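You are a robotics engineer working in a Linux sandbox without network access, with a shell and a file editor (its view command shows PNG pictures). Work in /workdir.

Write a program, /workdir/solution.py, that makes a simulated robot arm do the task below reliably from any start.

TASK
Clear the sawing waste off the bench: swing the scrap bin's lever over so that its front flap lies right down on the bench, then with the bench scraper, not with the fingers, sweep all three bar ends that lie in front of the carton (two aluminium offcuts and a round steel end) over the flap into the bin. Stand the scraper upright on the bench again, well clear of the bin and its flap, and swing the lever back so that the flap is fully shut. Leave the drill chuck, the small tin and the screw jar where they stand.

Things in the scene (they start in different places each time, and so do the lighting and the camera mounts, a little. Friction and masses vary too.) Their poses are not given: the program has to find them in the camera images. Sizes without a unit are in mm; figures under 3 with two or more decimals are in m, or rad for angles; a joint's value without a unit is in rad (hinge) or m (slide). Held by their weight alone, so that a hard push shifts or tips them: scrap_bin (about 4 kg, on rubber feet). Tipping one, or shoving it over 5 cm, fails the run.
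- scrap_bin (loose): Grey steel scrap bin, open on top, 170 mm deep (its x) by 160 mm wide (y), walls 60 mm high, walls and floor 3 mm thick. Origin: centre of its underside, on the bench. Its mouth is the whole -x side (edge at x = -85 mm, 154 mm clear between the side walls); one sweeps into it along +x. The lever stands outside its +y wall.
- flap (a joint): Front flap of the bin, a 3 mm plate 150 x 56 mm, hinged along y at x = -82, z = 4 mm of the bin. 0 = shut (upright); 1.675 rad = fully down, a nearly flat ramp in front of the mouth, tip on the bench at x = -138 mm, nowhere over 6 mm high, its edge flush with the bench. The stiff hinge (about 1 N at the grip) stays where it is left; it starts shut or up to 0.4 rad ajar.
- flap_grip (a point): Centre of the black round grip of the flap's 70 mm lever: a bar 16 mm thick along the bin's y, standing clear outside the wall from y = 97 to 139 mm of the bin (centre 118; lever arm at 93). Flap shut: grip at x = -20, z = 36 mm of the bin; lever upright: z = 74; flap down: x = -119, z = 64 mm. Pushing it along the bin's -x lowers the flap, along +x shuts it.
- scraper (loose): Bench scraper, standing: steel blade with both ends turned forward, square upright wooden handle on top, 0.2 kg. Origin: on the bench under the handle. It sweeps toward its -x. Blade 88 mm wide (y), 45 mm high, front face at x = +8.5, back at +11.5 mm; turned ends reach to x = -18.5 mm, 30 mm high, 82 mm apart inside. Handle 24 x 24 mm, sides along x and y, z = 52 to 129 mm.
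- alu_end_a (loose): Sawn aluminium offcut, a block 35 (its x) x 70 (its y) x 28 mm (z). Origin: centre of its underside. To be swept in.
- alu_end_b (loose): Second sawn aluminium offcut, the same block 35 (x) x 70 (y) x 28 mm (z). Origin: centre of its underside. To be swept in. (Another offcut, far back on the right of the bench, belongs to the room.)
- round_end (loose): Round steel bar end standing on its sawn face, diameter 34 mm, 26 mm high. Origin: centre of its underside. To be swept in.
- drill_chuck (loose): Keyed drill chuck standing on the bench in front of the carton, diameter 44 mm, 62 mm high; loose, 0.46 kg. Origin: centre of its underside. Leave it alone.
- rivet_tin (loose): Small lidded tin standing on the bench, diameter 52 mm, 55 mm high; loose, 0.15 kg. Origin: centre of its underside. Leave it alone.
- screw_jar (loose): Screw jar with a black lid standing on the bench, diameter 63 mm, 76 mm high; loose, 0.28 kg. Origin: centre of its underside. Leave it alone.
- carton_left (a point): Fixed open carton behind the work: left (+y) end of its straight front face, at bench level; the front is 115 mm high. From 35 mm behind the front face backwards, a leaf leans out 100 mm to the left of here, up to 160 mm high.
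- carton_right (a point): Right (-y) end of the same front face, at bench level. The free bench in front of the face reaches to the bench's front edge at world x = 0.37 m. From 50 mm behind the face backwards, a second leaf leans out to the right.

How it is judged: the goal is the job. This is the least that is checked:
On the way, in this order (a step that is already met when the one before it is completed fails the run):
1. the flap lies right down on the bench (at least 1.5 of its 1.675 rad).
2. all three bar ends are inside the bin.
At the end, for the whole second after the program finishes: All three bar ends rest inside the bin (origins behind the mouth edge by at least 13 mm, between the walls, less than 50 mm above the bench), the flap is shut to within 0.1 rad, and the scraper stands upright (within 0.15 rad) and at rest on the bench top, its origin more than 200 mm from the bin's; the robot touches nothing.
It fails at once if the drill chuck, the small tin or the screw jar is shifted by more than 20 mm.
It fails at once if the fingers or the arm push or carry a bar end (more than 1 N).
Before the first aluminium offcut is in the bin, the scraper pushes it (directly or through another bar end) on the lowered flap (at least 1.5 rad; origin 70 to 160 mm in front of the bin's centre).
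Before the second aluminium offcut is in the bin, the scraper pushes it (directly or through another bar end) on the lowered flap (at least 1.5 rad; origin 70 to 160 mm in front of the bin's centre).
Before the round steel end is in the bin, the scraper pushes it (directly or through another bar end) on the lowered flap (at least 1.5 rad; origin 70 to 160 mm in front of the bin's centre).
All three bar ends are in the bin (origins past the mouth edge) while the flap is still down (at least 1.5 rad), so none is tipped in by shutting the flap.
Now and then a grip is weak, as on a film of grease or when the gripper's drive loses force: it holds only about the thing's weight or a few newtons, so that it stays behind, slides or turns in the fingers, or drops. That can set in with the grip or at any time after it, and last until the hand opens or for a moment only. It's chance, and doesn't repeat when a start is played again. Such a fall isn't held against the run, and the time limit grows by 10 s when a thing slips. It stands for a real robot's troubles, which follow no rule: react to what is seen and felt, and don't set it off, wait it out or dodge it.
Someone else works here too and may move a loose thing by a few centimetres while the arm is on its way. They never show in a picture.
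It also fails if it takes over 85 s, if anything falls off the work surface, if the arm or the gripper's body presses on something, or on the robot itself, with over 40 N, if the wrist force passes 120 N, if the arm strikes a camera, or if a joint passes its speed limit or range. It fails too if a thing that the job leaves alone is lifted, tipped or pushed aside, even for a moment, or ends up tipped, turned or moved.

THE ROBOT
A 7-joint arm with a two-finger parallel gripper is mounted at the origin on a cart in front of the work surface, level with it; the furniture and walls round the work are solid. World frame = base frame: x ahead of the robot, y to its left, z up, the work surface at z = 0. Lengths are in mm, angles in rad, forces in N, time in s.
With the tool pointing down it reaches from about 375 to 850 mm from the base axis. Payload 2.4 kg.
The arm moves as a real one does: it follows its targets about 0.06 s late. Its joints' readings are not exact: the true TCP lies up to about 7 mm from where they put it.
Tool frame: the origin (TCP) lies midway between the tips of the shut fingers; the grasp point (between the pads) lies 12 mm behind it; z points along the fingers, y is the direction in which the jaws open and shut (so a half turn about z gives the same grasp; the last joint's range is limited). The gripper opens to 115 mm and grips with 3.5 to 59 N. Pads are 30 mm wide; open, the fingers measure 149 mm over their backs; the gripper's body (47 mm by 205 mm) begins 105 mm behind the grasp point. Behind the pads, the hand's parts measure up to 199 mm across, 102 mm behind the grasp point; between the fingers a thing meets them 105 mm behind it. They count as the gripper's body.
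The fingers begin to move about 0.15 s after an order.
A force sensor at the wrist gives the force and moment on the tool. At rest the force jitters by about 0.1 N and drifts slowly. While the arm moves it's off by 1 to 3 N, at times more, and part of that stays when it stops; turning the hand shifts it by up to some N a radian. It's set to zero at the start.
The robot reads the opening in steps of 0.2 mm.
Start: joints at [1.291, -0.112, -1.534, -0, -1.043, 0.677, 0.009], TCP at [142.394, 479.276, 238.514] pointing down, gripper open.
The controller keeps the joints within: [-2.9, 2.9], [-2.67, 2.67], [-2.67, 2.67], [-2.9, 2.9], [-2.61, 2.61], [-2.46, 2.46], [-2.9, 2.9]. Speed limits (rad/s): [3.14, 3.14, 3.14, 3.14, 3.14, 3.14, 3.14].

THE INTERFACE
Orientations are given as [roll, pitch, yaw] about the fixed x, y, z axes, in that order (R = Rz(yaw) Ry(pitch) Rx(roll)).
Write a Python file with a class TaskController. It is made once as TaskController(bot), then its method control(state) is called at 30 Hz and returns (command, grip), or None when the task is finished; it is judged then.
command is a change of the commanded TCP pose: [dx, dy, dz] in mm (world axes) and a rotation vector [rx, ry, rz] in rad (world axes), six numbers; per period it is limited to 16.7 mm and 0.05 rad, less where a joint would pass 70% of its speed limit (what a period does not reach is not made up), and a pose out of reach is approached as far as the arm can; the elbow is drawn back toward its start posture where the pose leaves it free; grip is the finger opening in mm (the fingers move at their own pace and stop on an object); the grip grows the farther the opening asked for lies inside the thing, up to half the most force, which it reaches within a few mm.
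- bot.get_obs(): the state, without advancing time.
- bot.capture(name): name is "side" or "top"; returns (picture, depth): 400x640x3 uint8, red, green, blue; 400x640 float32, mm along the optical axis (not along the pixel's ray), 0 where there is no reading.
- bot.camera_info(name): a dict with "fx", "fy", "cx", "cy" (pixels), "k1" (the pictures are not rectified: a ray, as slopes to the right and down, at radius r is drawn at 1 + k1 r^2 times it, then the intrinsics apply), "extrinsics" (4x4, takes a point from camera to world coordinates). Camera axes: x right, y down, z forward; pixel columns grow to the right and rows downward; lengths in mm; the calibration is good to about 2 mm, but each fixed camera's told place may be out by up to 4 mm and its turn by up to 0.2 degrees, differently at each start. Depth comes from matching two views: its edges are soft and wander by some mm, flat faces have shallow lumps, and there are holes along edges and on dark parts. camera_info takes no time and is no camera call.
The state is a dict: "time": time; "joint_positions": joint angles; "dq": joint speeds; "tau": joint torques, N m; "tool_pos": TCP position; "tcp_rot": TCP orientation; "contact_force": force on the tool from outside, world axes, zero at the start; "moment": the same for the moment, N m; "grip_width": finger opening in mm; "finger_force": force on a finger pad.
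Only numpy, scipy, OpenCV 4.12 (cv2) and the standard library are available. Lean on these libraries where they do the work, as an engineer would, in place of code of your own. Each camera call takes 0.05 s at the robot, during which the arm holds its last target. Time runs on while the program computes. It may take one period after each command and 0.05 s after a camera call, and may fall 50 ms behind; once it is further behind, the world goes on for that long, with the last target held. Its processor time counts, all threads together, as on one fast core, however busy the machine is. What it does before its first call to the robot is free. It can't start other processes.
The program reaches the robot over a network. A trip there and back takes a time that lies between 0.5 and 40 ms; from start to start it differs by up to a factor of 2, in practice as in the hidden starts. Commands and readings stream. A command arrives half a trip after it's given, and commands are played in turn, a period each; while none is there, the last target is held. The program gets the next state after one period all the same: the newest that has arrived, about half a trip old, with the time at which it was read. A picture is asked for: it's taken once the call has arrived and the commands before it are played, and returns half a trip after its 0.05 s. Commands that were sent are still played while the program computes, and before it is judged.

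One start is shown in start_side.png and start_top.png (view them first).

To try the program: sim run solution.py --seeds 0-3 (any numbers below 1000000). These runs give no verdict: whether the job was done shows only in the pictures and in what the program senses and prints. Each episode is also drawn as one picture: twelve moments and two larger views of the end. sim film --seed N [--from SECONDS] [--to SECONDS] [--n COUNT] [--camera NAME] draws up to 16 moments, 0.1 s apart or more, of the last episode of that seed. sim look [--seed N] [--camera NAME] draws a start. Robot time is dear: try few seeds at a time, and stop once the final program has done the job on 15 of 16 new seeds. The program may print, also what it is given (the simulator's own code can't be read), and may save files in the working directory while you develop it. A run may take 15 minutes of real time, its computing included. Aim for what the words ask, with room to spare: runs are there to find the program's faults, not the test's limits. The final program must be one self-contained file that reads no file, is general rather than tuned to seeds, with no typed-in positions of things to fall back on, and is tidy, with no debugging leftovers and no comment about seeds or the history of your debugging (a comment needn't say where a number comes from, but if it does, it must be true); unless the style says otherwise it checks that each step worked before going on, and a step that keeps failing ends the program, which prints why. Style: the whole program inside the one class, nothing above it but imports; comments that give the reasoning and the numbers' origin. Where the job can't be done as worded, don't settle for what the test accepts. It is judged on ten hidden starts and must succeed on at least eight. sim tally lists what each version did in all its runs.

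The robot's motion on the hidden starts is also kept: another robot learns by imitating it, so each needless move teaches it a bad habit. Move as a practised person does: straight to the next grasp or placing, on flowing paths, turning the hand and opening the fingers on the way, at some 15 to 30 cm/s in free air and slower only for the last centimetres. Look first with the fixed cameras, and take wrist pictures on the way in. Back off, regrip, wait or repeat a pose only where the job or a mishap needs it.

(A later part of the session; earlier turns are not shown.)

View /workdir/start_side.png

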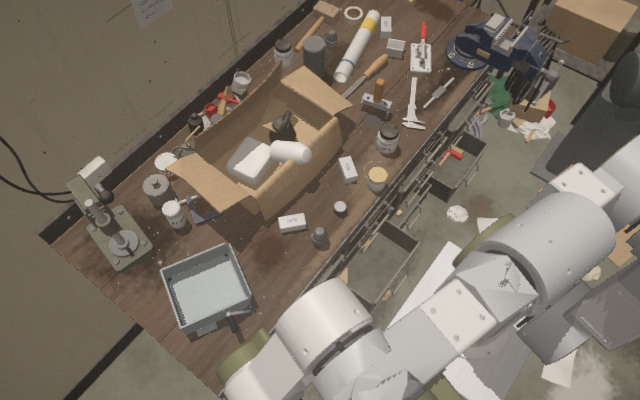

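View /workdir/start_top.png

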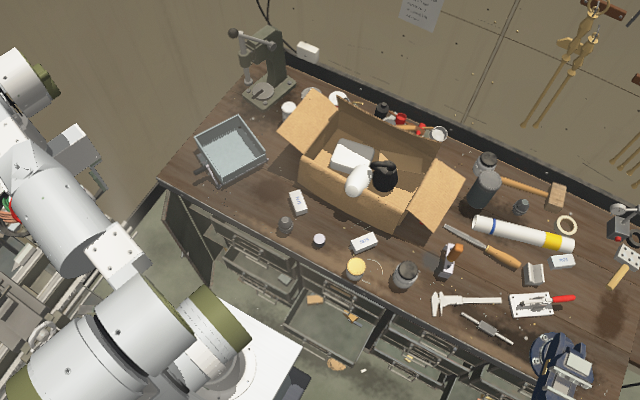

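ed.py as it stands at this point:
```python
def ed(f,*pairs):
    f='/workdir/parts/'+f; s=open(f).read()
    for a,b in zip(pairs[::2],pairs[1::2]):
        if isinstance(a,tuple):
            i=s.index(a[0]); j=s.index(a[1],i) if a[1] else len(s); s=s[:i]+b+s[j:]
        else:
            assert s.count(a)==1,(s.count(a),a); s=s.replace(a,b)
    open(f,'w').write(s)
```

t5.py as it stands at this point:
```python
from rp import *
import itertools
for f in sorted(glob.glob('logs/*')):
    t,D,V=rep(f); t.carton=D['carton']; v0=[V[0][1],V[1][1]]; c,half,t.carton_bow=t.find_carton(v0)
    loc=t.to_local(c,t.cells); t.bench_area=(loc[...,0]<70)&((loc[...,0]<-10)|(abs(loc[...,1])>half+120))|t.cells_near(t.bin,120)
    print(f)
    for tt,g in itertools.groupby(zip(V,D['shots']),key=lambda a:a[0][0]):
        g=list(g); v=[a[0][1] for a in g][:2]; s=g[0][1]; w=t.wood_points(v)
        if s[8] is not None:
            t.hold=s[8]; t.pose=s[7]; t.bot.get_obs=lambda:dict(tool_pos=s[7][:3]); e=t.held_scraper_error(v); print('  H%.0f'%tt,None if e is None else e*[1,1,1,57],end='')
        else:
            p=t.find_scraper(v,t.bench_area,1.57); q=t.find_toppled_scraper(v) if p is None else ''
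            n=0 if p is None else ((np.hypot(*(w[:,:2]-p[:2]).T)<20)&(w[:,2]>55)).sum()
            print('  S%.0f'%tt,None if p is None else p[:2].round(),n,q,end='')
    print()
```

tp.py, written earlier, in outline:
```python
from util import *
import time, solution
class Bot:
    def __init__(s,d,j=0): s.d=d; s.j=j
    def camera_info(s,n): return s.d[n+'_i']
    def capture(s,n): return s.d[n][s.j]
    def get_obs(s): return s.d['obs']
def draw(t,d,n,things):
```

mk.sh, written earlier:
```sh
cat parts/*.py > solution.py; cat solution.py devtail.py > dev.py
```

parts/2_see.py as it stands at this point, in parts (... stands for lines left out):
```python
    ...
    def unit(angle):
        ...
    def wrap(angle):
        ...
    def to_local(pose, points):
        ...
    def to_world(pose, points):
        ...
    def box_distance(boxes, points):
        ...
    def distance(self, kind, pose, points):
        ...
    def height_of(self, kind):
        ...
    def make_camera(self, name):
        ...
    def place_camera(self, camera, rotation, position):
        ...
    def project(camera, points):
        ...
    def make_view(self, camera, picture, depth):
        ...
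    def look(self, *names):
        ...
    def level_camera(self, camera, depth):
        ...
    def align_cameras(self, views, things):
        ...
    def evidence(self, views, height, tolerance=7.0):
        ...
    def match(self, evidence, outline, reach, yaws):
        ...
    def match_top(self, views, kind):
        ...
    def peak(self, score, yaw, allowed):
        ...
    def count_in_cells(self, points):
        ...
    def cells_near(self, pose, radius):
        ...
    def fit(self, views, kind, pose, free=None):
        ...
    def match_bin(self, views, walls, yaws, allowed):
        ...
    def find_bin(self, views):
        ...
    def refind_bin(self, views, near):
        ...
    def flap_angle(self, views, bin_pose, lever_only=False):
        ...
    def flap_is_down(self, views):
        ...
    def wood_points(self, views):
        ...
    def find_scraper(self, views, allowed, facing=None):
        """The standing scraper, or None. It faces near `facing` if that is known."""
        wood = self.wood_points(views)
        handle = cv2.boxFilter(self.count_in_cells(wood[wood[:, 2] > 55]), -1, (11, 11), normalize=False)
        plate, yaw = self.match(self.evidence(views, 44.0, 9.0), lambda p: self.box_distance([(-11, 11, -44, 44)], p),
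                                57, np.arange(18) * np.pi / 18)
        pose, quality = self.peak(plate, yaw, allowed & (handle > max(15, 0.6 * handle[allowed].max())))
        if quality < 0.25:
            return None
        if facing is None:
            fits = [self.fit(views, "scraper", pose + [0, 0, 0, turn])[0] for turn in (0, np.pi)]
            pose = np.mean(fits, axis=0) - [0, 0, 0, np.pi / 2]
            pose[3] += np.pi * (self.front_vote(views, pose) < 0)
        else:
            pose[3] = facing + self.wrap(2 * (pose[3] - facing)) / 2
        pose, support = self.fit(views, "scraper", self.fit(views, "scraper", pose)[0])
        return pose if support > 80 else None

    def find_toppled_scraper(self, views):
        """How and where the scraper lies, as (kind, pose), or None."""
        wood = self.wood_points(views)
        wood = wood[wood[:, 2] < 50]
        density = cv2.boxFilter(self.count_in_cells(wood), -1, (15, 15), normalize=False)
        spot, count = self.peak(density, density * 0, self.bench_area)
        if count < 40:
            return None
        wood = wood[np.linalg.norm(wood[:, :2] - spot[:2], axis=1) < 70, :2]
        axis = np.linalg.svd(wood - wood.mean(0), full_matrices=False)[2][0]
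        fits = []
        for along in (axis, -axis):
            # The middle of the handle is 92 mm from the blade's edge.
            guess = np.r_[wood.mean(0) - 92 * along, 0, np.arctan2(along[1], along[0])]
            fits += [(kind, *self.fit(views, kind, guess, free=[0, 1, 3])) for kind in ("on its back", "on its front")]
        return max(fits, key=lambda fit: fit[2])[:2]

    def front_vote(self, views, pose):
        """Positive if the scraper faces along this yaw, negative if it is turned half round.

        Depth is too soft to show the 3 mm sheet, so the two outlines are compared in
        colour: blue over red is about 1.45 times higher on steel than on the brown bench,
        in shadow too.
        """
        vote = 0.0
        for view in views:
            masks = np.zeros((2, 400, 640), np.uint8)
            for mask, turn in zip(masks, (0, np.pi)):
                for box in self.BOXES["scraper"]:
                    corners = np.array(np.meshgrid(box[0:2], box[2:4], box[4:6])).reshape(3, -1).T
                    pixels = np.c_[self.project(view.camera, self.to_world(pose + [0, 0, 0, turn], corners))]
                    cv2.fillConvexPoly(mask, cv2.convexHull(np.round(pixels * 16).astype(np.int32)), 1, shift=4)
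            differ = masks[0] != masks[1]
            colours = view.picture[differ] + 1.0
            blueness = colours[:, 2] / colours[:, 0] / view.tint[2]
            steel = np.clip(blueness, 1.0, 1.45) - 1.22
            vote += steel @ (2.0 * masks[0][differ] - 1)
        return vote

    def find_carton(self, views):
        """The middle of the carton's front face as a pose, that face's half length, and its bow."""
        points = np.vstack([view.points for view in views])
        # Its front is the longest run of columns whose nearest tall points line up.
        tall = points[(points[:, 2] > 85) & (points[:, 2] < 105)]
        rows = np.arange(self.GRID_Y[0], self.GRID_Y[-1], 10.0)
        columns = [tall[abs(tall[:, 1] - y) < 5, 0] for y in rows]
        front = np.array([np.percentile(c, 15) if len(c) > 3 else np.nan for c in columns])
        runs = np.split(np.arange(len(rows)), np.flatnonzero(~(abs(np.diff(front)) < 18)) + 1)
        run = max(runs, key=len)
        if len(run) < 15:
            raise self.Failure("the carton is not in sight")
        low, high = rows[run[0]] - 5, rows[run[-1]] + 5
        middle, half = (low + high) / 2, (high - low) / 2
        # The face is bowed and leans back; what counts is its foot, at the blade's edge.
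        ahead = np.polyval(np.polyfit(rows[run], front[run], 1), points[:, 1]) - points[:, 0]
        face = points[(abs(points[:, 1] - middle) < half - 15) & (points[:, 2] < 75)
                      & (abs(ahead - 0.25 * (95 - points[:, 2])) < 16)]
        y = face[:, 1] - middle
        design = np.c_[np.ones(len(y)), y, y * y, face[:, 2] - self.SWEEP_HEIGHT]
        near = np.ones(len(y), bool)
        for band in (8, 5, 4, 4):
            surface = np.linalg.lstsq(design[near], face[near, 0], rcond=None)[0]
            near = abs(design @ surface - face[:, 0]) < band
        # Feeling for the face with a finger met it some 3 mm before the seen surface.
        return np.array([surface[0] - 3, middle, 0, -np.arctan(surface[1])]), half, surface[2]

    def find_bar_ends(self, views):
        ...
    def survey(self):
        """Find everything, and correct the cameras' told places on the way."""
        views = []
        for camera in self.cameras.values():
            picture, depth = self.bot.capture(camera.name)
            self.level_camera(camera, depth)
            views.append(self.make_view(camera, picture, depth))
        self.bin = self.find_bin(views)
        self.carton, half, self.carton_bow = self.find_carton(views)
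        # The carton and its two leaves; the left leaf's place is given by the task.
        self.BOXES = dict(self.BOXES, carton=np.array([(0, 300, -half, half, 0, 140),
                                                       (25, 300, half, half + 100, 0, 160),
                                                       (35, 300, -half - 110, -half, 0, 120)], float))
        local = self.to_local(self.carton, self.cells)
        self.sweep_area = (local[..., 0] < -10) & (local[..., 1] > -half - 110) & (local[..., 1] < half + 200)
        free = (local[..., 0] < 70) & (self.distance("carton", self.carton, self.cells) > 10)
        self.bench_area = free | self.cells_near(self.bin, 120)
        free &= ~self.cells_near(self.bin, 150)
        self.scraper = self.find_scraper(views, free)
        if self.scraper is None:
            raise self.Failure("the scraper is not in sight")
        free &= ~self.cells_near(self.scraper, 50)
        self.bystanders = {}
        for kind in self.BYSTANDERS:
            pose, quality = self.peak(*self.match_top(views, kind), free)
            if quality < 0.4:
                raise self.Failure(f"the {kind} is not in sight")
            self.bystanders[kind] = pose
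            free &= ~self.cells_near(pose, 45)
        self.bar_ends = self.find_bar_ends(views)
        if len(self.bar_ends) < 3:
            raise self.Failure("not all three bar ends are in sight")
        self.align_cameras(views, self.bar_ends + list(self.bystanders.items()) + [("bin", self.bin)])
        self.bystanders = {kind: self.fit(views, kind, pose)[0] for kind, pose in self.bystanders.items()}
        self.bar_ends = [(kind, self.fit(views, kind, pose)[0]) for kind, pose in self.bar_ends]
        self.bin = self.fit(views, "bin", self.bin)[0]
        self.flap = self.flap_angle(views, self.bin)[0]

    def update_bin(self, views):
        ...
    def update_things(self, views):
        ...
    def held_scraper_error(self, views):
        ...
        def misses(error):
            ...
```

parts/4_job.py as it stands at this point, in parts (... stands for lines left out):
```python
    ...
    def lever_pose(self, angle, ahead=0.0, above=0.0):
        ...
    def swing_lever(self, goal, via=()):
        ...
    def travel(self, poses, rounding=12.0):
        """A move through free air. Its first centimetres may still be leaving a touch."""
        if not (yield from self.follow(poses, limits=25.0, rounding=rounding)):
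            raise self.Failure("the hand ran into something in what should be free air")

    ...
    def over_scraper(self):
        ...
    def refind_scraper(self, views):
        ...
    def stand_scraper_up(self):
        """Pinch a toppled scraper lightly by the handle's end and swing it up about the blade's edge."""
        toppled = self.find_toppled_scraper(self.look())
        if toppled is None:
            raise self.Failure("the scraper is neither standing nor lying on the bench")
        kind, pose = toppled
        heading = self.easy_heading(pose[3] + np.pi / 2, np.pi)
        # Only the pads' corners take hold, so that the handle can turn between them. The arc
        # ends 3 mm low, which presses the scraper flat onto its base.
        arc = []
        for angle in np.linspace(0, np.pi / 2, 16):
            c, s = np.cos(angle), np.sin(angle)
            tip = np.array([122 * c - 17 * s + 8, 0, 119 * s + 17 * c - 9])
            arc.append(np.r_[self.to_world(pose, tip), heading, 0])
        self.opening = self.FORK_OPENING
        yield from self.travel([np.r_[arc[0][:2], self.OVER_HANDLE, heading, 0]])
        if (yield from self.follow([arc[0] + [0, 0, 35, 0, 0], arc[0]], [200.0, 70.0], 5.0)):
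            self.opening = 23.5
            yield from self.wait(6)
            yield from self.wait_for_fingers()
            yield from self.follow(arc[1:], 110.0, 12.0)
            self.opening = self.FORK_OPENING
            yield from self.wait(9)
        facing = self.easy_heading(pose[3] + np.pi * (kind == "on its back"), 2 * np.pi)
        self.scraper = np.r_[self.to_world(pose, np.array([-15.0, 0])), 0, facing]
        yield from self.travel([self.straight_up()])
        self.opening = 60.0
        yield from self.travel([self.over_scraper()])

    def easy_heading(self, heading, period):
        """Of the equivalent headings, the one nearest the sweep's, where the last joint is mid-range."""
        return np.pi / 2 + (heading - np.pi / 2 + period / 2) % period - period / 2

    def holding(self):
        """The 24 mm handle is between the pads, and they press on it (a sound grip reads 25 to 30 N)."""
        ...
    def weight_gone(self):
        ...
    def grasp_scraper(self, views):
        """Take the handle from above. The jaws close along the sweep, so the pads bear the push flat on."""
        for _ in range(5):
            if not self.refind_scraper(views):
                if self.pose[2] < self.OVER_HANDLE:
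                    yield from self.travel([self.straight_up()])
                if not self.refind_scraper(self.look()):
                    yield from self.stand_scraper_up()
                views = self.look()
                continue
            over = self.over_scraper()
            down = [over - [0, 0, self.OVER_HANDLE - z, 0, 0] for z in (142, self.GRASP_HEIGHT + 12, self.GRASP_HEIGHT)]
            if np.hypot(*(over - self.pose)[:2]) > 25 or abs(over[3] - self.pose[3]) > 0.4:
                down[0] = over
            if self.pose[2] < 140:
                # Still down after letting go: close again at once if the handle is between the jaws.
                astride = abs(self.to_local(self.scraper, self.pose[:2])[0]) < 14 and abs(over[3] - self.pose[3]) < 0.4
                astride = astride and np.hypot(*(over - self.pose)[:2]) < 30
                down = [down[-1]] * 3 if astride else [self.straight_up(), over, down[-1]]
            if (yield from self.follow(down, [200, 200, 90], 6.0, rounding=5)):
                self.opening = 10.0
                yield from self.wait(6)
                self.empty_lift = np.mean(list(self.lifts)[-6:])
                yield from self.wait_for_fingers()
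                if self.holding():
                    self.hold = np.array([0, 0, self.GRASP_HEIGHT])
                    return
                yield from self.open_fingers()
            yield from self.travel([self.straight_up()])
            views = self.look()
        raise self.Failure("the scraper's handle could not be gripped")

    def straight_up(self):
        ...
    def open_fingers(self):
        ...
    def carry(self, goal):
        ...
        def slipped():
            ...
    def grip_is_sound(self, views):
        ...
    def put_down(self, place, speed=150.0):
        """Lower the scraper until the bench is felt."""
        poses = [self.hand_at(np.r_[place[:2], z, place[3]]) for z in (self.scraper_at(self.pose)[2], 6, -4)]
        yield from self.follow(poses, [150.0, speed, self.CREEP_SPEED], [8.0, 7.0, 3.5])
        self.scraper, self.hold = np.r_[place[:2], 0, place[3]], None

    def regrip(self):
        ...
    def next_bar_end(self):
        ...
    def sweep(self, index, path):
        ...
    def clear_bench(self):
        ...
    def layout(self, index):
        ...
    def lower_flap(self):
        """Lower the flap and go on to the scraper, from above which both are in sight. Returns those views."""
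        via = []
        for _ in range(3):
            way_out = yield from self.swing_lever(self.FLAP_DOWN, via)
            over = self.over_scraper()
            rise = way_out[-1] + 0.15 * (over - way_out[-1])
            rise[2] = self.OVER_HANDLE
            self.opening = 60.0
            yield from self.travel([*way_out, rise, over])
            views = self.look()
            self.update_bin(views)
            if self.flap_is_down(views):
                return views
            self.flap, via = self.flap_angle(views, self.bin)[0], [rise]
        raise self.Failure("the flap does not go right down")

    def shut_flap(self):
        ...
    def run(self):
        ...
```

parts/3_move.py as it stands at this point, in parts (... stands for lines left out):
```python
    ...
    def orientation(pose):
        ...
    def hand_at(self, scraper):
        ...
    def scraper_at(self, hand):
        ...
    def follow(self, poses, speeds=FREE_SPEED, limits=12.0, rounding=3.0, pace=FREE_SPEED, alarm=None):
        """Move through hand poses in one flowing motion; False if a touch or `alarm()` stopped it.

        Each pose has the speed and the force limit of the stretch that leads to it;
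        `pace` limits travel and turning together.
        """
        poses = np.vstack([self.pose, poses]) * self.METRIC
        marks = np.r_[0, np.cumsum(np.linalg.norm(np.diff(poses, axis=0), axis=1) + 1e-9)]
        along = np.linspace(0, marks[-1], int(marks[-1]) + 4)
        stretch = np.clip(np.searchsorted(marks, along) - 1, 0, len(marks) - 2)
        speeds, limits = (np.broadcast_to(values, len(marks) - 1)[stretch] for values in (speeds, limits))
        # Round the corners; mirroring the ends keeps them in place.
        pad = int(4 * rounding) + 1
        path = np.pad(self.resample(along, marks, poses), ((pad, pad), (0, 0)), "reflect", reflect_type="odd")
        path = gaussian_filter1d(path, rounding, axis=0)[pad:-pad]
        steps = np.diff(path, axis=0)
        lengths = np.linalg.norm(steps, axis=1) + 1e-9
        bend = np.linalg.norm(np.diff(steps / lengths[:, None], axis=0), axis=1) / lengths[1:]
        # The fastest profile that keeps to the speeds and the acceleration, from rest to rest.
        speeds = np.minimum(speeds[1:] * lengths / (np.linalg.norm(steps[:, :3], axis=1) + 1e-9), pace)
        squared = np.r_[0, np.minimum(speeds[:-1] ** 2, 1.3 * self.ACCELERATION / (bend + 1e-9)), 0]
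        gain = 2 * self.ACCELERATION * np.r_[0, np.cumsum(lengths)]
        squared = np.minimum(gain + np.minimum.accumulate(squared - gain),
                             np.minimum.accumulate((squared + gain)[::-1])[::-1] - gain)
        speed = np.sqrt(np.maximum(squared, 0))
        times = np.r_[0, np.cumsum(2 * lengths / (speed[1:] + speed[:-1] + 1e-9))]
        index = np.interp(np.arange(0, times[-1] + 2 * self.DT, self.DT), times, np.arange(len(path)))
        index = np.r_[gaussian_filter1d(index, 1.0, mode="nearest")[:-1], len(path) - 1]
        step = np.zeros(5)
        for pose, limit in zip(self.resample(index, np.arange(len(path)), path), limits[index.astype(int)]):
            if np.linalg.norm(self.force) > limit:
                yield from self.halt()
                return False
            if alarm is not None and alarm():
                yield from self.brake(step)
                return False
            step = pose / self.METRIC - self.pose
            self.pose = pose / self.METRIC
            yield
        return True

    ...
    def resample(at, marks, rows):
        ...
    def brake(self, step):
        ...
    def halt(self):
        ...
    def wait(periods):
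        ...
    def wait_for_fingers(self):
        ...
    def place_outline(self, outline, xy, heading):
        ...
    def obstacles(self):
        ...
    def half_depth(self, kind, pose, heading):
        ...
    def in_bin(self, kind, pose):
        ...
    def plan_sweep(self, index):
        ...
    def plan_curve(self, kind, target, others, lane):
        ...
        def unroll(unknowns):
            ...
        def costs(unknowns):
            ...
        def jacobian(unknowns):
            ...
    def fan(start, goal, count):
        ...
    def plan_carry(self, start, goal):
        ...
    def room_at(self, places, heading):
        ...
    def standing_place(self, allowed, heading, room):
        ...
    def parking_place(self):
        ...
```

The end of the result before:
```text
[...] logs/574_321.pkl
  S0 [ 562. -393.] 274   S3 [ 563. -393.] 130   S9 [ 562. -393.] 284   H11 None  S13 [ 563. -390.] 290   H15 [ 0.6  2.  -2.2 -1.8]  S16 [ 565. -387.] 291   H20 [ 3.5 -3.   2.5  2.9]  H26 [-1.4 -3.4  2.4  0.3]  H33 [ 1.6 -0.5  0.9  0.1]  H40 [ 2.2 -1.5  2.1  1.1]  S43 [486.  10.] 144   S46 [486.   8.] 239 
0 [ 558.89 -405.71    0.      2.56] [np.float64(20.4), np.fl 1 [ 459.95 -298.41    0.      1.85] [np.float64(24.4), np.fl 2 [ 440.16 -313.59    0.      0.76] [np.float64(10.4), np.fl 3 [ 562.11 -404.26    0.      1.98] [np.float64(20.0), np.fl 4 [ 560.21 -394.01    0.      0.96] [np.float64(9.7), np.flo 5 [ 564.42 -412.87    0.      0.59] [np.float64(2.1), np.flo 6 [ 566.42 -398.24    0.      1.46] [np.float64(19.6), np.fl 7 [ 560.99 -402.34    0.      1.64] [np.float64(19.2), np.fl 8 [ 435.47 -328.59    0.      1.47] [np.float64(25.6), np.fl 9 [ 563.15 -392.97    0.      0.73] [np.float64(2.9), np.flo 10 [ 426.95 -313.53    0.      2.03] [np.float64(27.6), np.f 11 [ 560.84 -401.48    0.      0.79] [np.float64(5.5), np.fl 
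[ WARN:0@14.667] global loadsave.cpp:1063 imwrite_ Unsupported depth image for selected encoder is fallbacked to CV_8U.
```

```bash
cd /workdir; python3 - <<'E'
from ed import ed
ed('2_see.py','''        return pose if support > 80 else None''','''        # It stands only if the handle rises straight above the plate.
        off_axis = np.linalg.norm(wood[:, :2] - pose[:2], axis=1)
        upright = ((off_axis < 20) & (wood[:, 2] > 48)).sum() > 0.7 * (off_axis < 70).sum()
        return pose if support > 80 and upright else None''',
'''        wood = wood[wood[:, 2] < 50]
''','''        wood = wood[wood[:, 2] < 36]
''','if count < 40:','if count < 70:',
('        low, high = rows[run[0]]','        y = face'),'''        # The face is bowed and leans back; what counts is its foot, at the blade's edge.
        ahead = np.polyval(np.polyfit(rows[run], front[run], 1), points[:, 1]) - points[:, 0]
        face = points[(points[:, 1] > rows[run[0]] - 10) & (points[:, 1] < rows[run[-1]] + 10) & (points[:, 2] < 75)
                      & (abs(ahead - 0.25 * (95 - points[:, 2])) < 16)]
        low, high = np.percentile(face[face[:, 2] > 40, 1], (1, 99)) + [-3, 3]
        middle, half = (low + high) / 2, (high - low) / 2
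        face = face[abs(face[:, 1] - middle) < half - 12]
''',
'(35, 300, -half - 110, -half, 0, 120)','(40, 300, -half - 110, -half, 0, 120)',
'self.distance("carton", self.carton, self.cells) > 10','self.distance("carton", self.carton, self.cells) > 0')
E
sh mk.sh; sed -i 's/half+120/half+60/' t5.py; python3 t5.py | grep -A1 -E '544_327|545_316|548|574_316' | cut -c1-330;  python3 - <<'E'
from tp import *
for k in range(12):
 for j in (0,1):
  t=T(Bot(load(k),j)); t.survey(); print([round(550+t.distance('carton',t.carton,np.array([[550.,y]]))[0]) for y in (100,60,5,-130,-200)],round(t.carton[1]),round(t.BOXES['carton'][0,3]),'%.0f'%t.front_vote(t.look(),t.scraper),end='   ')
 print()
E
mkinj(){ (cat dev.py; echo "WHAT,NTH,DELAY=$2"; cat inj.txt) > $1; }
mkinj ic.py "'sweep',1,1.5"; mkinj id.py "'carry',2,1.3"
(sim run ic.py --seeds 11; sim run id.py --seeds 12) | grep -v '^ *[0-9.]* b'
```

```text
logs/544_327.pkl
  S0 [ 563. -402.] 312   S3 [ 564. -402.] 162   S9 [ 563. -402.] 327   H14 [ 0.7 -1.6  1.6  0.8]  H19 None  H20 None  H22 None  S23 None 0 None  S28 None 0 None  S33 None 0 None  S38 None 0 None  S42 None 0 None
logs/545_316.pkl
  S0 [ 561. -406.] 296   S3 [ 563. -406.] 129   S9 [ 561. -405.] 247   H13 [ 2.6  2.   2.5 -1.4]  H19 [ 1.3  1.9 -1.1 -0.5]  H26 [ 0.4 -3.3 -0.8  2.7]  H33 [ 1.4 -4.6  1.6  1.8]  S37 [474. -11.] 127   S40 [475. -11.] 300 
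logs/548_345.pkl
  S0 [ 443. -305.] 295   S3 [ 444. -306.] 127   S9 [ 444. -304.] 300   H13 [ 1.7 -2.9  0.3  0.8]  H18 None  S20 None 0 ('on its back', array([411.3, 146.3,   0. ,  -1.6]))  S25 None 0 ('on its back', array([410.7, 145.9,   0. ,  -1.6]))  S32 None 0 ('on its back', array([410.7, 146. ,   0. ,  -1.6]))  S38 None 0 ('on its back', 
--
logs/574_316.pkl
  S0 [ 430. -318.] 289   S3 [ 431. -320.] 135   S9 [ 430. -316.] 234   H12 None  S14 None 0 ('on its front', array([ 491.1, -156.4,    0. ,    1.5]))  S18 None 0 ('on its front', array([ 494.9, -155.9,    0. ,    1.5]))  S20 None 0 ('on its front', array([ 495.7, -156. ,    0. ,    1.5]))  S21 None 0 ('on its front', array([ 495
[560, 553, 546, 538, 540] -62 164 44   [560, 553, 546, 538, 540] -62 165 45   
[560, 554, 548, 541, 543] -60 163 31   [559, 553, 547, 541, 542] -63 165 31   
[561, 556, 551, 544, 544] -61 163 30   [560, 555, 550, 543, 544] -63 164 29   
[559, 554, 548, 542, 543] -60 164 28   [561, 556, 551, 545, 545] -62 165 30   
[555, 550, 545, 538, 538] -64 163 24   [556, 551, 546, 539, 540] -65 164 24   
[555, 549, 544, 536, 535] -64 164 22   [555, 549, 543, 536, 537] -65 164 23   
[555, 550, 545, 539, 539] -64 165 22   [557, 552, 547, 540, 540] -63 164 25   
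[558, 552, 546, 539, 539] -62 164 24   [557, 551, 545, 537, 538] -64 165 20   
[560, 555, 549, 542, 543] -67 164 35   [560, 554, 547, 540, 541] -67 163 31   
[562, 556, 550, 545, 546] -63 166 25   [563, 557, 551, 543, 544] -62 165 26   
[558, 553, 547, 540, 541] -64 167 37   [557, 552, 547, 540, 541] -65 167 36   
[567, 559, 549, 538, 539] -62 164 24   [561, 554, 547, 538, 538] -62 163 22   
seed 11: ran (47.35 s, 0.42 s of it while the program computed)
  peaks (forces smoothed over 0.04 s; joint_speed as a share of its limit): {'wrist_N': 11.23, 'joint_speed': 0.44}
  printed:
    0.1 flap 0.06 n192
    5.6   touch in swing_lever [371.7 324.1  49.1] f 5.6
    9.1 flap 1.60 n69
    9.1 down True
    9.1 scraper True [ 563.2 -401.5    0.    44.8] [ 3.4 -0.3  0.  -1.2]
    13.5 held [ 0.6  0.5  1.3 -1.1] hold [ 0.  0. 72.] w 23.9 ff 29.4
    18.2   touch in carry [500.1 306.5 114.3] f 3.8
    18.4 held None hold [-0.3  0.3 71.1] w 23.9 ff 29.0
    18.4 REGRIP [500.1 306.5 114.3] 23.9 29.0
    18.7   touch in put_down [501.4 308.9 118. ] f 7.3
    19.4 scraper True [502.  329.4   0.   46.2] [ 1.5 22.8  0.  -0.2]
    24.5 held [ 1.3 -9.   4.3 -0.4] hold [ 0.  0. 72.] w 23.9 ff 29.4
    31.4 held [-0.8 -4.3  1.8 -1.4] hold [-0.6  4.7 69. ] w 23.9 ff 29.4
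    38.9 held [ 0.3  2.3  0.5 -2.2] hold [-0.2  7.5 67.7] w 23.9 ff 29.4
    39.8   touch in put_down [430.    2.3  68.2] f 5.2
    45.1   touch in swing_lever [440.9 397.9  18.6] f 5.3
    45.8 flap 0.00 n137
    45.8 scraper True [437.9   1.9   0.   81.7] [ 1.9 -0.1  0.  -3.4]
    45.8 END jar [0.4 0.7] tin [-0.4 -1.3] chuck [0.1 3.1] bin [-0.1 -2.7]
        trave:3.1 swing:2.3 swing:5.6 trave:8.4 grasp:2.3 carry:3.5 sweep:3.6 carry:3.8 put_d:7.3 grasp:2.6 carry:4.5 sweep:2.7 carry:4.3 sweep:3.2 carry:4.4 put_d:5.2 trave:3.0 swing:2.4 swing:5.3 trave:7.8
    logs/544_327.pkl
seed 11 drawn, picture: /workdir/pics/film_30_11.png
1 run
seed 12: stopped at 52.91 s: the force at the wrist passed 120 N (52.91 s, 0.37 s of it while the program computed)
  peaks (forces smoothed over 0.04 s; joint_speed as a share of its limit): {'wrist_N': 134.82, 'joint_speed': 0.55}
  printed:
    0.1 flap 0.10 n203
    5.6   touch in swing_lever [374.2 332.6  47.9] f 5.4
    8.7 flap 1.62 n103
    8.7 down True
    8.7 scraper True [ 443.7 -306.     0.    55.5] [ 0.7  0.4  0.  -0.7]
    12.5 held [ 3.4 -1.8 -1.1  1.7] hold [ 0.  0. 72.] w 23.9 ff 29.5
    18.2   touch in carry [412.1  82.5 115.8] f 4.0
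    18.4 held None hold [-1.7  0.  72.8] w 23.9 ff 29.0
    18.4 REGRIP [412.1  82.5 115.8] 23.9 29.0
    20.4 scraper False [430.   86.    0.  100.1] [0. 0. 0. 0.]
    21.4 scraper False [430.   86.    0.  100.1] [0. 0. 0. 0.]
    21.4 TOPPLED ('on its back', array([419.8, 137.4,   0. ,  -1.6]))
    29.9 scraper False [419.8 152.4   0.   89.5] [0. 0. 0. 0.]
    29.9 scraper False [419.8 152.4   0.   89.5] [0. 0. 0. 0.]
    29.9 TOPPLED ('on its back', array([419.7, 241.9,   0. ,  -1.6]))
    38.7 scraper False [419.7 256.9   0.   89.4] [0. 0. 0. 0.]
    38.7 scraper False [419.7 256.9   0.   89.4] [0. 0. 0. 0.]
    38.7 TOPPLED ('on its front', array([407.6, 330.2,   0. ,  -1.6]))
    44.5   touch in stand_scraper_up [405.6 297.  111.3] f 16.7
    47.1 scraper False [407.3 345.2   0.  -88.4] [0. 0. 0. 0.]
    47.1 scraper False [407.3 345.2   0.  -88.4] [0. 0. 0. 0.]
    47.1 TOPPLED ('on its front', array([413.9, 332.7,   0. ,  -1.6]))
    52.6   touch in stand_scraper_up [435.  175.9  40.6] f 15.0
    52.8   touch in travel [462.  148.9  15.7] f 49.0
    Stopped at 52.8 s: the hand ran into something in what should be free air
seed 12 drawn, picture: /workdir/pics/film_31_12.png
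1 run
```

```bash
cd /workdir; python3 - <<'E'
import pickle,numpy as np
np.set_printoptions(linewidth=200,precision=1,suppress=True)
L=pickle.load(open('logs/548_345.pkl','rb'))['log'] if __import__('os').path.exists('logs/548_345.pkl') else 0
print(L[-1,0])
for r in L[(L[:,0]>23.5)&(L[:,0]<28.5)][::4]: print('%.1f'%r[0],r[1:4],r[6:9],r[9:12],'%.2f %.1f'%tuple(r[15:17]),r[17:20]*10)
E
ls -t logs | head -3; sim film --seed 12 --from 24.5 --to 28 --n 12 --camera top
```

```text
42.8167
23.5 [417.9 126.7  72. ] [417.7 126.7  71.3] [-0.3  0.3 -0.3] 17.82 0.0 [-0.7  0.1 -0.1]
23.7 [417.9 126.7  72. ] [417.9 126.8  71.4] [-0.1  0.7 -0.3] 10.54 0.0 [-0.7 -0.2  0. ]
23.8 [417.9 126.7  72. ] [417.7 126.8  71.3] [-0.2  0.5 -0.6] 10.08 0.0 [-0.7  0.1  0.1]
23.9 [417.9 126.7  72. ] [417.6 126.7  71.2] [-0.2  0.7 -0.5] 10.08 0.0 [-0.7  0.2  0. ]
24.1 [417.9 126.7  72. ] [417.7 126.8  71.3] [-0.2  0.6 -0.6] 19.53 0.0 [-0.6  0.1  0. ]
24.2 [417.9 126.7  72. ] [417.8 126.8  71.4] [-0.2  0.5 -0.5] 35.65 0.0 [-0.6  0.  -0.1]
24.3 [417.9 126.7  72. ] [417.7 126.7  71.3] [-0.3  0.4 -0.6] 52.08 0.0 [-0.7  0.   0. ]
24.5 [417.9 126.7  72. ] [417.8 126.8  71.5] [-0.4  0.4 -0.4] 59.52 0.0 [-0.6  0.1 -0.1]
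24.6 [417.9 126.7  72.8] [417.9 126.8  71.7] [-0.2  0.3 -0.4] 59.98 0.0 [-0.7  0.1 -0.1]
24.7 [417.9 126.7  82.1] [417.6 126.7  72.1] [ 0.2  0.5 -0.3] 59.98 0.0 [-0.7 -0.2  0.1]
24.9 [417.9 126.7 103.9] [416.8 126.5  81. ] [-1.5  1.5 -1.3] 59.98 0.0 [-0.8  0.2  0. ]
25.0 [417.9 126.7 131.8] [417.6 126.7 105.3] [-0.2  0.9 -1.7] 59.98 0.0 [-0.8  0.  -0.1]
25.1 [417.9 126.7 149.4] [420.2 127.5 135.8] [0.2 1.  1. ] 59.98 0.0 [-0.6 -0.4 -0.2]
25.3 [417.9 126.7 154.8] [419.7 127.3 152.5] [-0.6  0.8  0.3] 59.98 0.0 [-0.7  0.2 -0. ]
25.7 [418.5 127.1 155. ] [418.  126.8 155.4] [-0.4  0.7 -0.1] 59.98 0.0 [-0.8 -0.2 -0.1]
25.9 [421.6 129.5 154.7] [417.8 126.8 155.3] [-0.7  0.5 -0.5] 59.98 0.0 [-1.2  0.1  0. ]
26.0 [428.  134.4 154.3] [420.1 129.1 155.8] [-0.5  0.1 -0.8] 59.98 0.0 [-1.1  0.3  0.1]
26.1 [437.  141.3 153.6] [426.6 134.1 155.2] [ 0.9 -0.   0.1] 59.98 0.0 [-0.9  0.3  0.1]
26.3 [446.6 148.6 152.9] [435.8 141.1 154.3] [-0.6  1.5  0.2] 59.98 0.0 [-0.6 -0.  -0.2]
26.4 [456.1 155.9 152.2] [445.3 148.3 153.3] [-1.6  1.4 -1.2] 59.98 0.0 [-0.8  0.  -0.1]
26.5 [465.6 163.1 151.5] [454.8 155.6 152.4] [0.4 0.7 0.7] 59.98 0.0 [-0.8  0.1 -0.1]
26.7 [475.2 170.4 150.8] [464.3 162.9 151.6] [0.5 1.5 0.6] 59.98 0.0 [-0.8  0.  -0.2]
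26.8 [484.7 177.7 150.1] [473.7 170.1 150.8] [ 0.8  0.5 -0.4] 59.98 0.0 [-0.9  0.2 -0.2]
26.9 [494.2 185.  149.4] [483.2 177.3 149.9] [0.7 0.3 0.6] 59.98 0.0 [-1.   0.3 -0.3]
27.1 [503.8 192.3 148.7] [492.7 184.6 149.1] [0.8 0.8 0.2] 59.98 0.0 [-0.9  0.2 -0.2]
27.2 [513.3 199.6 148. ] [502.2 191.8 148.2] [-0.4  0.8  0.3] 59.98 0.0 [-0.8  0.4 -0.2]
27.3 [522.9 206.9 147.3] [511.7 199.1 147.4] [ 1.1  0.8 -0.5] 59.98 0.0 [-0.9  0.4 -0.3]
27.5 [532.4 214.2 146.6] [521.2 206.3 146.5] [ 1.5  1.5 -0.4] 59.98 0.0 [-0.9  0.7 -0.2]
27.6 [541.9 221.5 145.9] [530.6 213.6 145.6] [-0.6  1.2 -0.6] 59.98 0.0 [-0.9  0.5 -0.3]
27.7 [551.5 228.7 145.2] [540.1 220.8 144.7] [ 0.1  1.  -1. ] 59.98 0.0 [-0.6  0.6 -0.3]
27.9 [561.  236.  144.5] [549.6 228.1 143.8] [ 0.1 -0.5 -0.6] 59.98 0.0 [-0.7  0.7 -0.3]
28.0 [570.6 243.3 143.8] [559.1 235.3 142.9] [0.7 0.2 0. ] 59.98 0.0 [-0.6  0.8 -0.4]
28.1 [580.1 250.6 143.1] [568.5 242.5 142. ] [ 1.8  0.5 -0.6] 59.98 0.0 [-0.6  0.7 -0.3]
28.3 [588.3 256.9 142.5] [578.  249.8 141.1] [ 1.4 -0.1  0.5] 59.98 0.0 [-0.5  0.5 -0.4]
28.4 [593.5 260.8 142. ] [586.1 256.  140. ] [ 2.2  0.4 -0.1] 59.98 0.0 [-0.3  0.5 -0.5]
544_327.pkl
548_345.pkl
574_316.pkl
picture: /workdir/pics/part_1_12.png
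```

```bash
cd /workdir; cat > top.txt <<'E'

Dev=TaskController
class TaskController(Dev):
    def run(s):
        s.survey(); s.opening=60
        yield from s.travel([[400,200,170,1.6,0],s.over_scraper()])
        yield from s.grasp_scraper(s.look())
        g=np.array([440,170,0,1.57]); yield from s.carry(g); yield from s.put_down(g); yield from s.open_fingers()
        s.opening=34
        yield from s.travel([s.pose+[0,0,45,0,0],s.pose+[0,SIGN*70,55,0,0],s.pose+[0,SIGN*70,85,0,0]],3)
        yield from s.wait(10); s.trace=True
        yield from s.stand_scraper_up(); s.trace=False
        s.refind_scraper(s.look()); s.find_toppled_scraper(s.look())
    trace=False
    def control(s,st):
        if s.trace and s.opening<30 and len(s.log)%4==0: s.say(s.pose[:3],'%.2f %.2f %.1f'%(s.opening,st['grip_width'],st['finger_force']),st['contact_force'],st['moment']*100)
        return super().control(st)
E
(cat dev.py; echo SIGN=-1; cat top.txt) > tp1.py; sim run tp1.py --seeds 12
```

```text
seed 12: ran (13.7 s, 0.28 s of it while the program computed)
  peaks (forces smoothed over 0.04 s; joint_speed as a share of its limit): {'wrist_N': 13.71, 'joint_speed': 0.21}
  printed:
    0.1 flap 0.10 n186
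    4.5 scraper True [ 444.1 -305.1    0.    55.7] [0.3 0.2 0.  0.6]
    9.7   touch in put_down [440.7 170.8  72.1] f 13.5
    12.0 TOPPLED None
    Stopped at 12.0 s: the scraper is neither standing nor lying on the bench
    12.0 END jar [0.2 0.4] tin [1.  0.6] chuck [-0.8  0.5] bin [0.6 1. ]
        trave:3.1 grasp:2.1 carry:4.3 put_d:13.5 trave:2.5
    logs/549_345.pkl
seed 12 drawn, picture: /workdir/pics/film_32_12.png
1 run
```

View /workdir/pics/film_32_12.png

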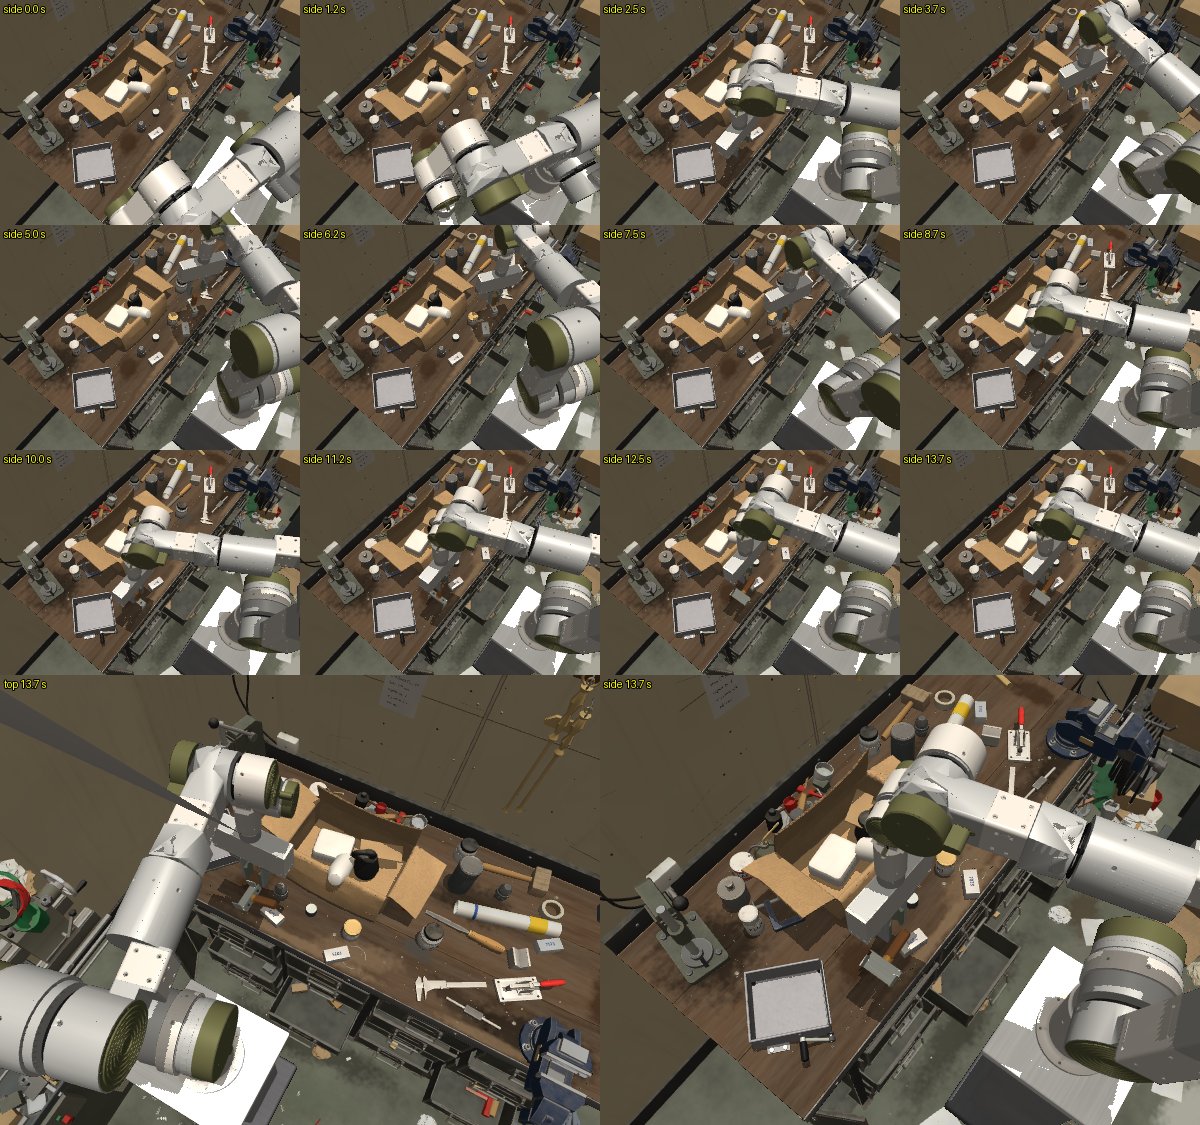

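```bash
cd /workdir; sed -i 's/\[440,170,0,1.57\]/[430,245,0,1.57]/' top.txt; (cat dev.py; echo SIGN=-1; cat top.txt) > tp1.py; sim run tp1.py --seeds 12
```

```text
seed 12: ran (22.21 s, 0.35 s of it while the program computed)
  peaks (forces smoothed over 0.04 s; joint_speed as a share of its limit): {'wrist_N': 20.09, 'joint_speed': 0.43}
  printed:
    0.0 flap 0.08 n187
    4.6 scraper True [ 443.8 -305.4    0.    56.2] [0.1 0.4 0.  1. ]
    10.0   touch in put_down [430.5 246.2  72. ] f 19.1
    12.4 TOPPLED ('on its back', array([429.5, 241.5,   0. ,  -1.6]))
    15.7 [428.6 111.5   8. ] 23.50 42.01 0.0 [-0.9 -0.1 -0.8] [-3.5  2.4 -1.2]
    15.9 [428.6 111.5   8. ] 23.50 39.37 0.0 [-1.2 -0.3 -1. ] [-4.1  5.8 -0.9]
    16.0 [428.6 111.5   8. ] 23.50 26.04 0.1 [-0.7 -0.5  0.2] [-4.6  6.2 -0.7]
    16.1 [428.6 111.5   8. ] 23.50 23.87 18.0 [-1.  -0.5 -0.6] [-6.  15.   6.6]
    16.3 [428.6 111.9  10. ] 23.50 23.87 18.6 [-0.7 -0.3 -0.7] [-1.7 15.1  5.9]
    16.4 [428.6 114.2  21.1] 23.50 23.87 17.8 [ 0.5  0.4 -3.5] [ -5.2 -14.4  -3.9]
    16.5 [428.6 118.8  35. ] 23.50 23.87 16.5 [-0.8  0.8 -2.2] [-19.5   9.1  -0.3]
    16.7 [428.7 125.1  48.2] 23.50 23.87 16.5 [ 0.3 -1.2 -1.7] [-18.3  -4.2  -2.8]
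    16.8 [428.7 133.   60.6] 23.50 23.87 16.5 [-0.5 -0.6 -2.2] [-18.4   1.9  -1.3]
    16.9 [428.8 142.3  71.9] 23.50 23.87 16.5 [-1.2 -0.6 -2.1] [-20.1   0.7  -1.3]
    17.1 [428.9 152.9  82. ] 23.50 23.87 16.5 [-0.5 -0.3 -2.3] [-18.    0.7  -0.7]
    17.2 [428.9 164.7  90.8] 23.50 23.87 16.5 [-0.6  0.4 -1.9] [-19.8   3.1  -0.7]
    17.3 [429.  177.4  98.1] 23.50 23.87 16.5 [-0.3 -0.  -1.3] [-17.8  -1.3  -0.4]
    17.5 [429.1 190.9 103.8] 23.50 23.87 16.6 [-1.3 -1.9 -1.9] [-49.6   9.9  -2.7]
    17.6 [429.2 205.  107.9] 23.50 23.87 16.9 [-2.9 -7.6  1.9] [-182.3   34.8  -16.5]
    17.7   touch in stand_scraper_up [425.5 194.5 106.6] f 17.2
    20.4 scraper False [429.6 256.5   0.   89.2] [0. 0. 0. 0.]
    20.4 TOPPLED ('on its back', array([429.5, 280.8,   0. ,  -1.5]))
    20.4 END jar [-1.5  0.4] tin [-2.9 -0.8] chuck [-0.5  1.5] bin [0.2 0.1]
        trave:3.3 grasp:1.8 carry:4.0 put_d:19.1 trave:3.2 trave:1.7 stand:2.2 stand:17.2 trave:3.3 trave:2.4
    logs/549_344.pkl
seed 12 drawn, picture: /workdir/pics/film_33_12.png
1 run
```

```bash
cd /workdir; python3 - <<'E'
from ed import ed
ed('4_job.py','''            self.opening = 23.5
            yield from self.wait(6)
            yield from self.wait_for_fingers()
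            yield from self.follow(arc[1:], 110.0, 12.0)
''','''            yield from self.pinch(2.5)
            yield from self.follow(arc[1:], 110.0, 9.0)
''','''    def easy_heading(''','''    def pinch(self, force):
        """Close on the handle and ease off to a light force; it was measured to change by about 50 N per mm."""
        self.opening = 23.7
        yield from self.wait(6)
        yield from self.wait_for_fingers()
        for _ in range(6):
            excess = self.state["finger_force"] - force
            if abs(excess) < 0.5:
                return
            self.opening += excess / 50
            yield from self.wait(9)

    def easy_heading(''')
E
sh mk.sh; (cat dev.py; echo SIGN=-1; cat top.txt) > tp1.py; sim run tp1.py --seeds 12
```

```text
seed 12: ran (16.89 s, 0.28 s of it while the program computed)
  peaks (forces smoothed over 0.04 s; joint_speed as a share of its limit): {'wrist_N': 39.61, 'joint_speed': 0.4}
  printed:
    0.1 flap 0.10 n203
    4.5 scraper True [ 443.7 -305.7    0.    55. ] [ 0.6  0.7  0.  -1.1]
    9.9   touch in put_down [430.6 246.   72. ] f 19.7
    12.3 TOPPLED ('on its front', array([425.5,  53.1,   0. ,   1.5]))
    15.4   touch in stand_scraper_up [432.3 183.   22. ] f 19.3
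    15.4   touch in travel [432.4 183.   22. ] f 33.9
    Stopped at 15.4 s: the hand ran into something in what should be free air
    15.4 END jar [-0.2 -0.6] tin [-0.7  0.9] chuck [-0.2 -0.6] bin [-0.2  1.1]
        trave:3.2 grasp:2.4 carry:4.5 put_d:19.7 trave:2.8 trave:1.8 stand:19.3 trave:33.9
    logs/549_344.pkl
seed 12 drawn, picture: /workdir/pics/film_34_12.png
1 run
```

```bash
cd /workdir; python3 - <<'E'
from ed import ed
ed('2_see.py',('        fits = []\n        for along','    def front_vote'),'''        # The middle of the handle is 92 mm from the blade's edge; the blade is at the end
        # where the plate runs right across.
        guesses = [np.r_[wood.mean(0) - 92 * along, 0, np.arctan2(along[1], along[0])] for along in (axis, -axis)]
        points = np.vstack([view.points for view in views])

        def plate_width(guess):
            local = self.to_local(guess, points)
            across = local[(abs(local[:, 0] - 40) < 8) & (local[:, 2] < 36), 1]
            return (np.histogram(across, 11, (-44, 44))[0] > 1).sum()

        guess = max(guesses, key=plate_width)
        fits = [(kind, *self.fit(views, kind, guess, free=[0, 1, 3])) for kind in ("on its back", "on its front")]
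        return max(fits, key=lambda fit: fit[2])[:2]

''')
ed('3_move.py','''            if np.linalg.norm(self.force) > limit:
''','''            # A force along the way is a touch that the hand is leaving.
            way, force = (pose - self.pose * self.METRIC)[:3], np.linalg.norm(self.force)
            if force > limit and self.force @ way <= 0.5 * force * np.linalg.norm(way):
''')
ed('4_job.py','[150.0, speed, self.CREEP_SPEED]','[150.0, speed, 20.0]','[2], 6, -4)','[2], 5, -4)',
'''"""A move through free air. Its first centimetres may still be leaving a touch."""''','''"""A move through free air."""''','limits=25.0','limits=15.0',
'''            over = self.over_scraper()
            down =''','''            over = self.over_scraper()
            if abs(over[3] - np.pi / 2) > 2.1:
                raise self.Failure("the scraper faces away from the bin, farther round than the wrist can turn")
            down =''')
E
sh mk.sh; python3 t5.py | grep -A1 -E '548|574_316|549' | grep -o "S[0-9]* None 0 ([^)]*" ; (cat dev.py; echo SIGN=-1; cat top.txt) > tp1.py; sim run tp1.py --seeds 12
```

```text
S20 None 0 ('on its back', array([411.3, 146.3,   0. ,  -1.6]
S25 None 0 ('on its back', array([410.7, 145.9,   0. ,  -1.6]
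S32 None 0 ('on its back', array([410.7, 146. ,   0. ,  -1.6]
S38 None 0 ('on its back', array([410.9, 146.2,   0. ,  -1.6]
S43 None 0 ('on its back', array([410.1, 146.9,   0. ,  -1.6]
S12 None 0 ('on its back', array([430.6, 240.8,   0. ,  -1.6]
S15 None 0 ('on its back', array([427.1, 234.9,   0. ,  -1.6]
S14 None 0 ('on its front', array([ 491.1, -156.4,    0. ,    1.5]
S18 None 0 ('on its front', array([ 494.9, -155.9,    0. ,    1.5]
S20 None 0 ('on its front', array([ 495.7, -156. ,    0. ,    1.5]
S21 None 0 ('on its front', array([ 495.9, -156. ,    0. ,    1.5]
S23 None 0 ('on its front', array([ 493.7, -155.4,    0. ,    1.5]
seed 12: ran (14.43 s, 0.35 s of it while the program computed)
  peaks (forces smoothed over 0.04 s; joint_speed as a share of its limit): {'wrist_N': 30.27, 'joint_speed': 0.21}
  printed:
    0.1 flap 0.08 n187
    4.6 scraper True [ 443.8 -305.4    0.    56.2] [0.1 0.4 0.  1. ]
    6.4   touch in carry [ 443.8 -305.4   78.5] f 1.3
    10.4   touch in put_down [424.6 233.6  79.8] f 10.0
    12.8 TOPPLED None
    Stopped at 12.8 s: the scraper is neither standing nor lying on the bench
    12.8 END jar [0.2 0.7] tin [0. 0.] chuck [0. 0.] bin [0.1 0.2]
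        trave:3.3 grasp:1.8 carry:1.3 put_d:10.0 trave:7.5
    logs/549_344.pkl
seed 12 drawn, picture: /workdir/pics/film_35_12.png
1 run
```

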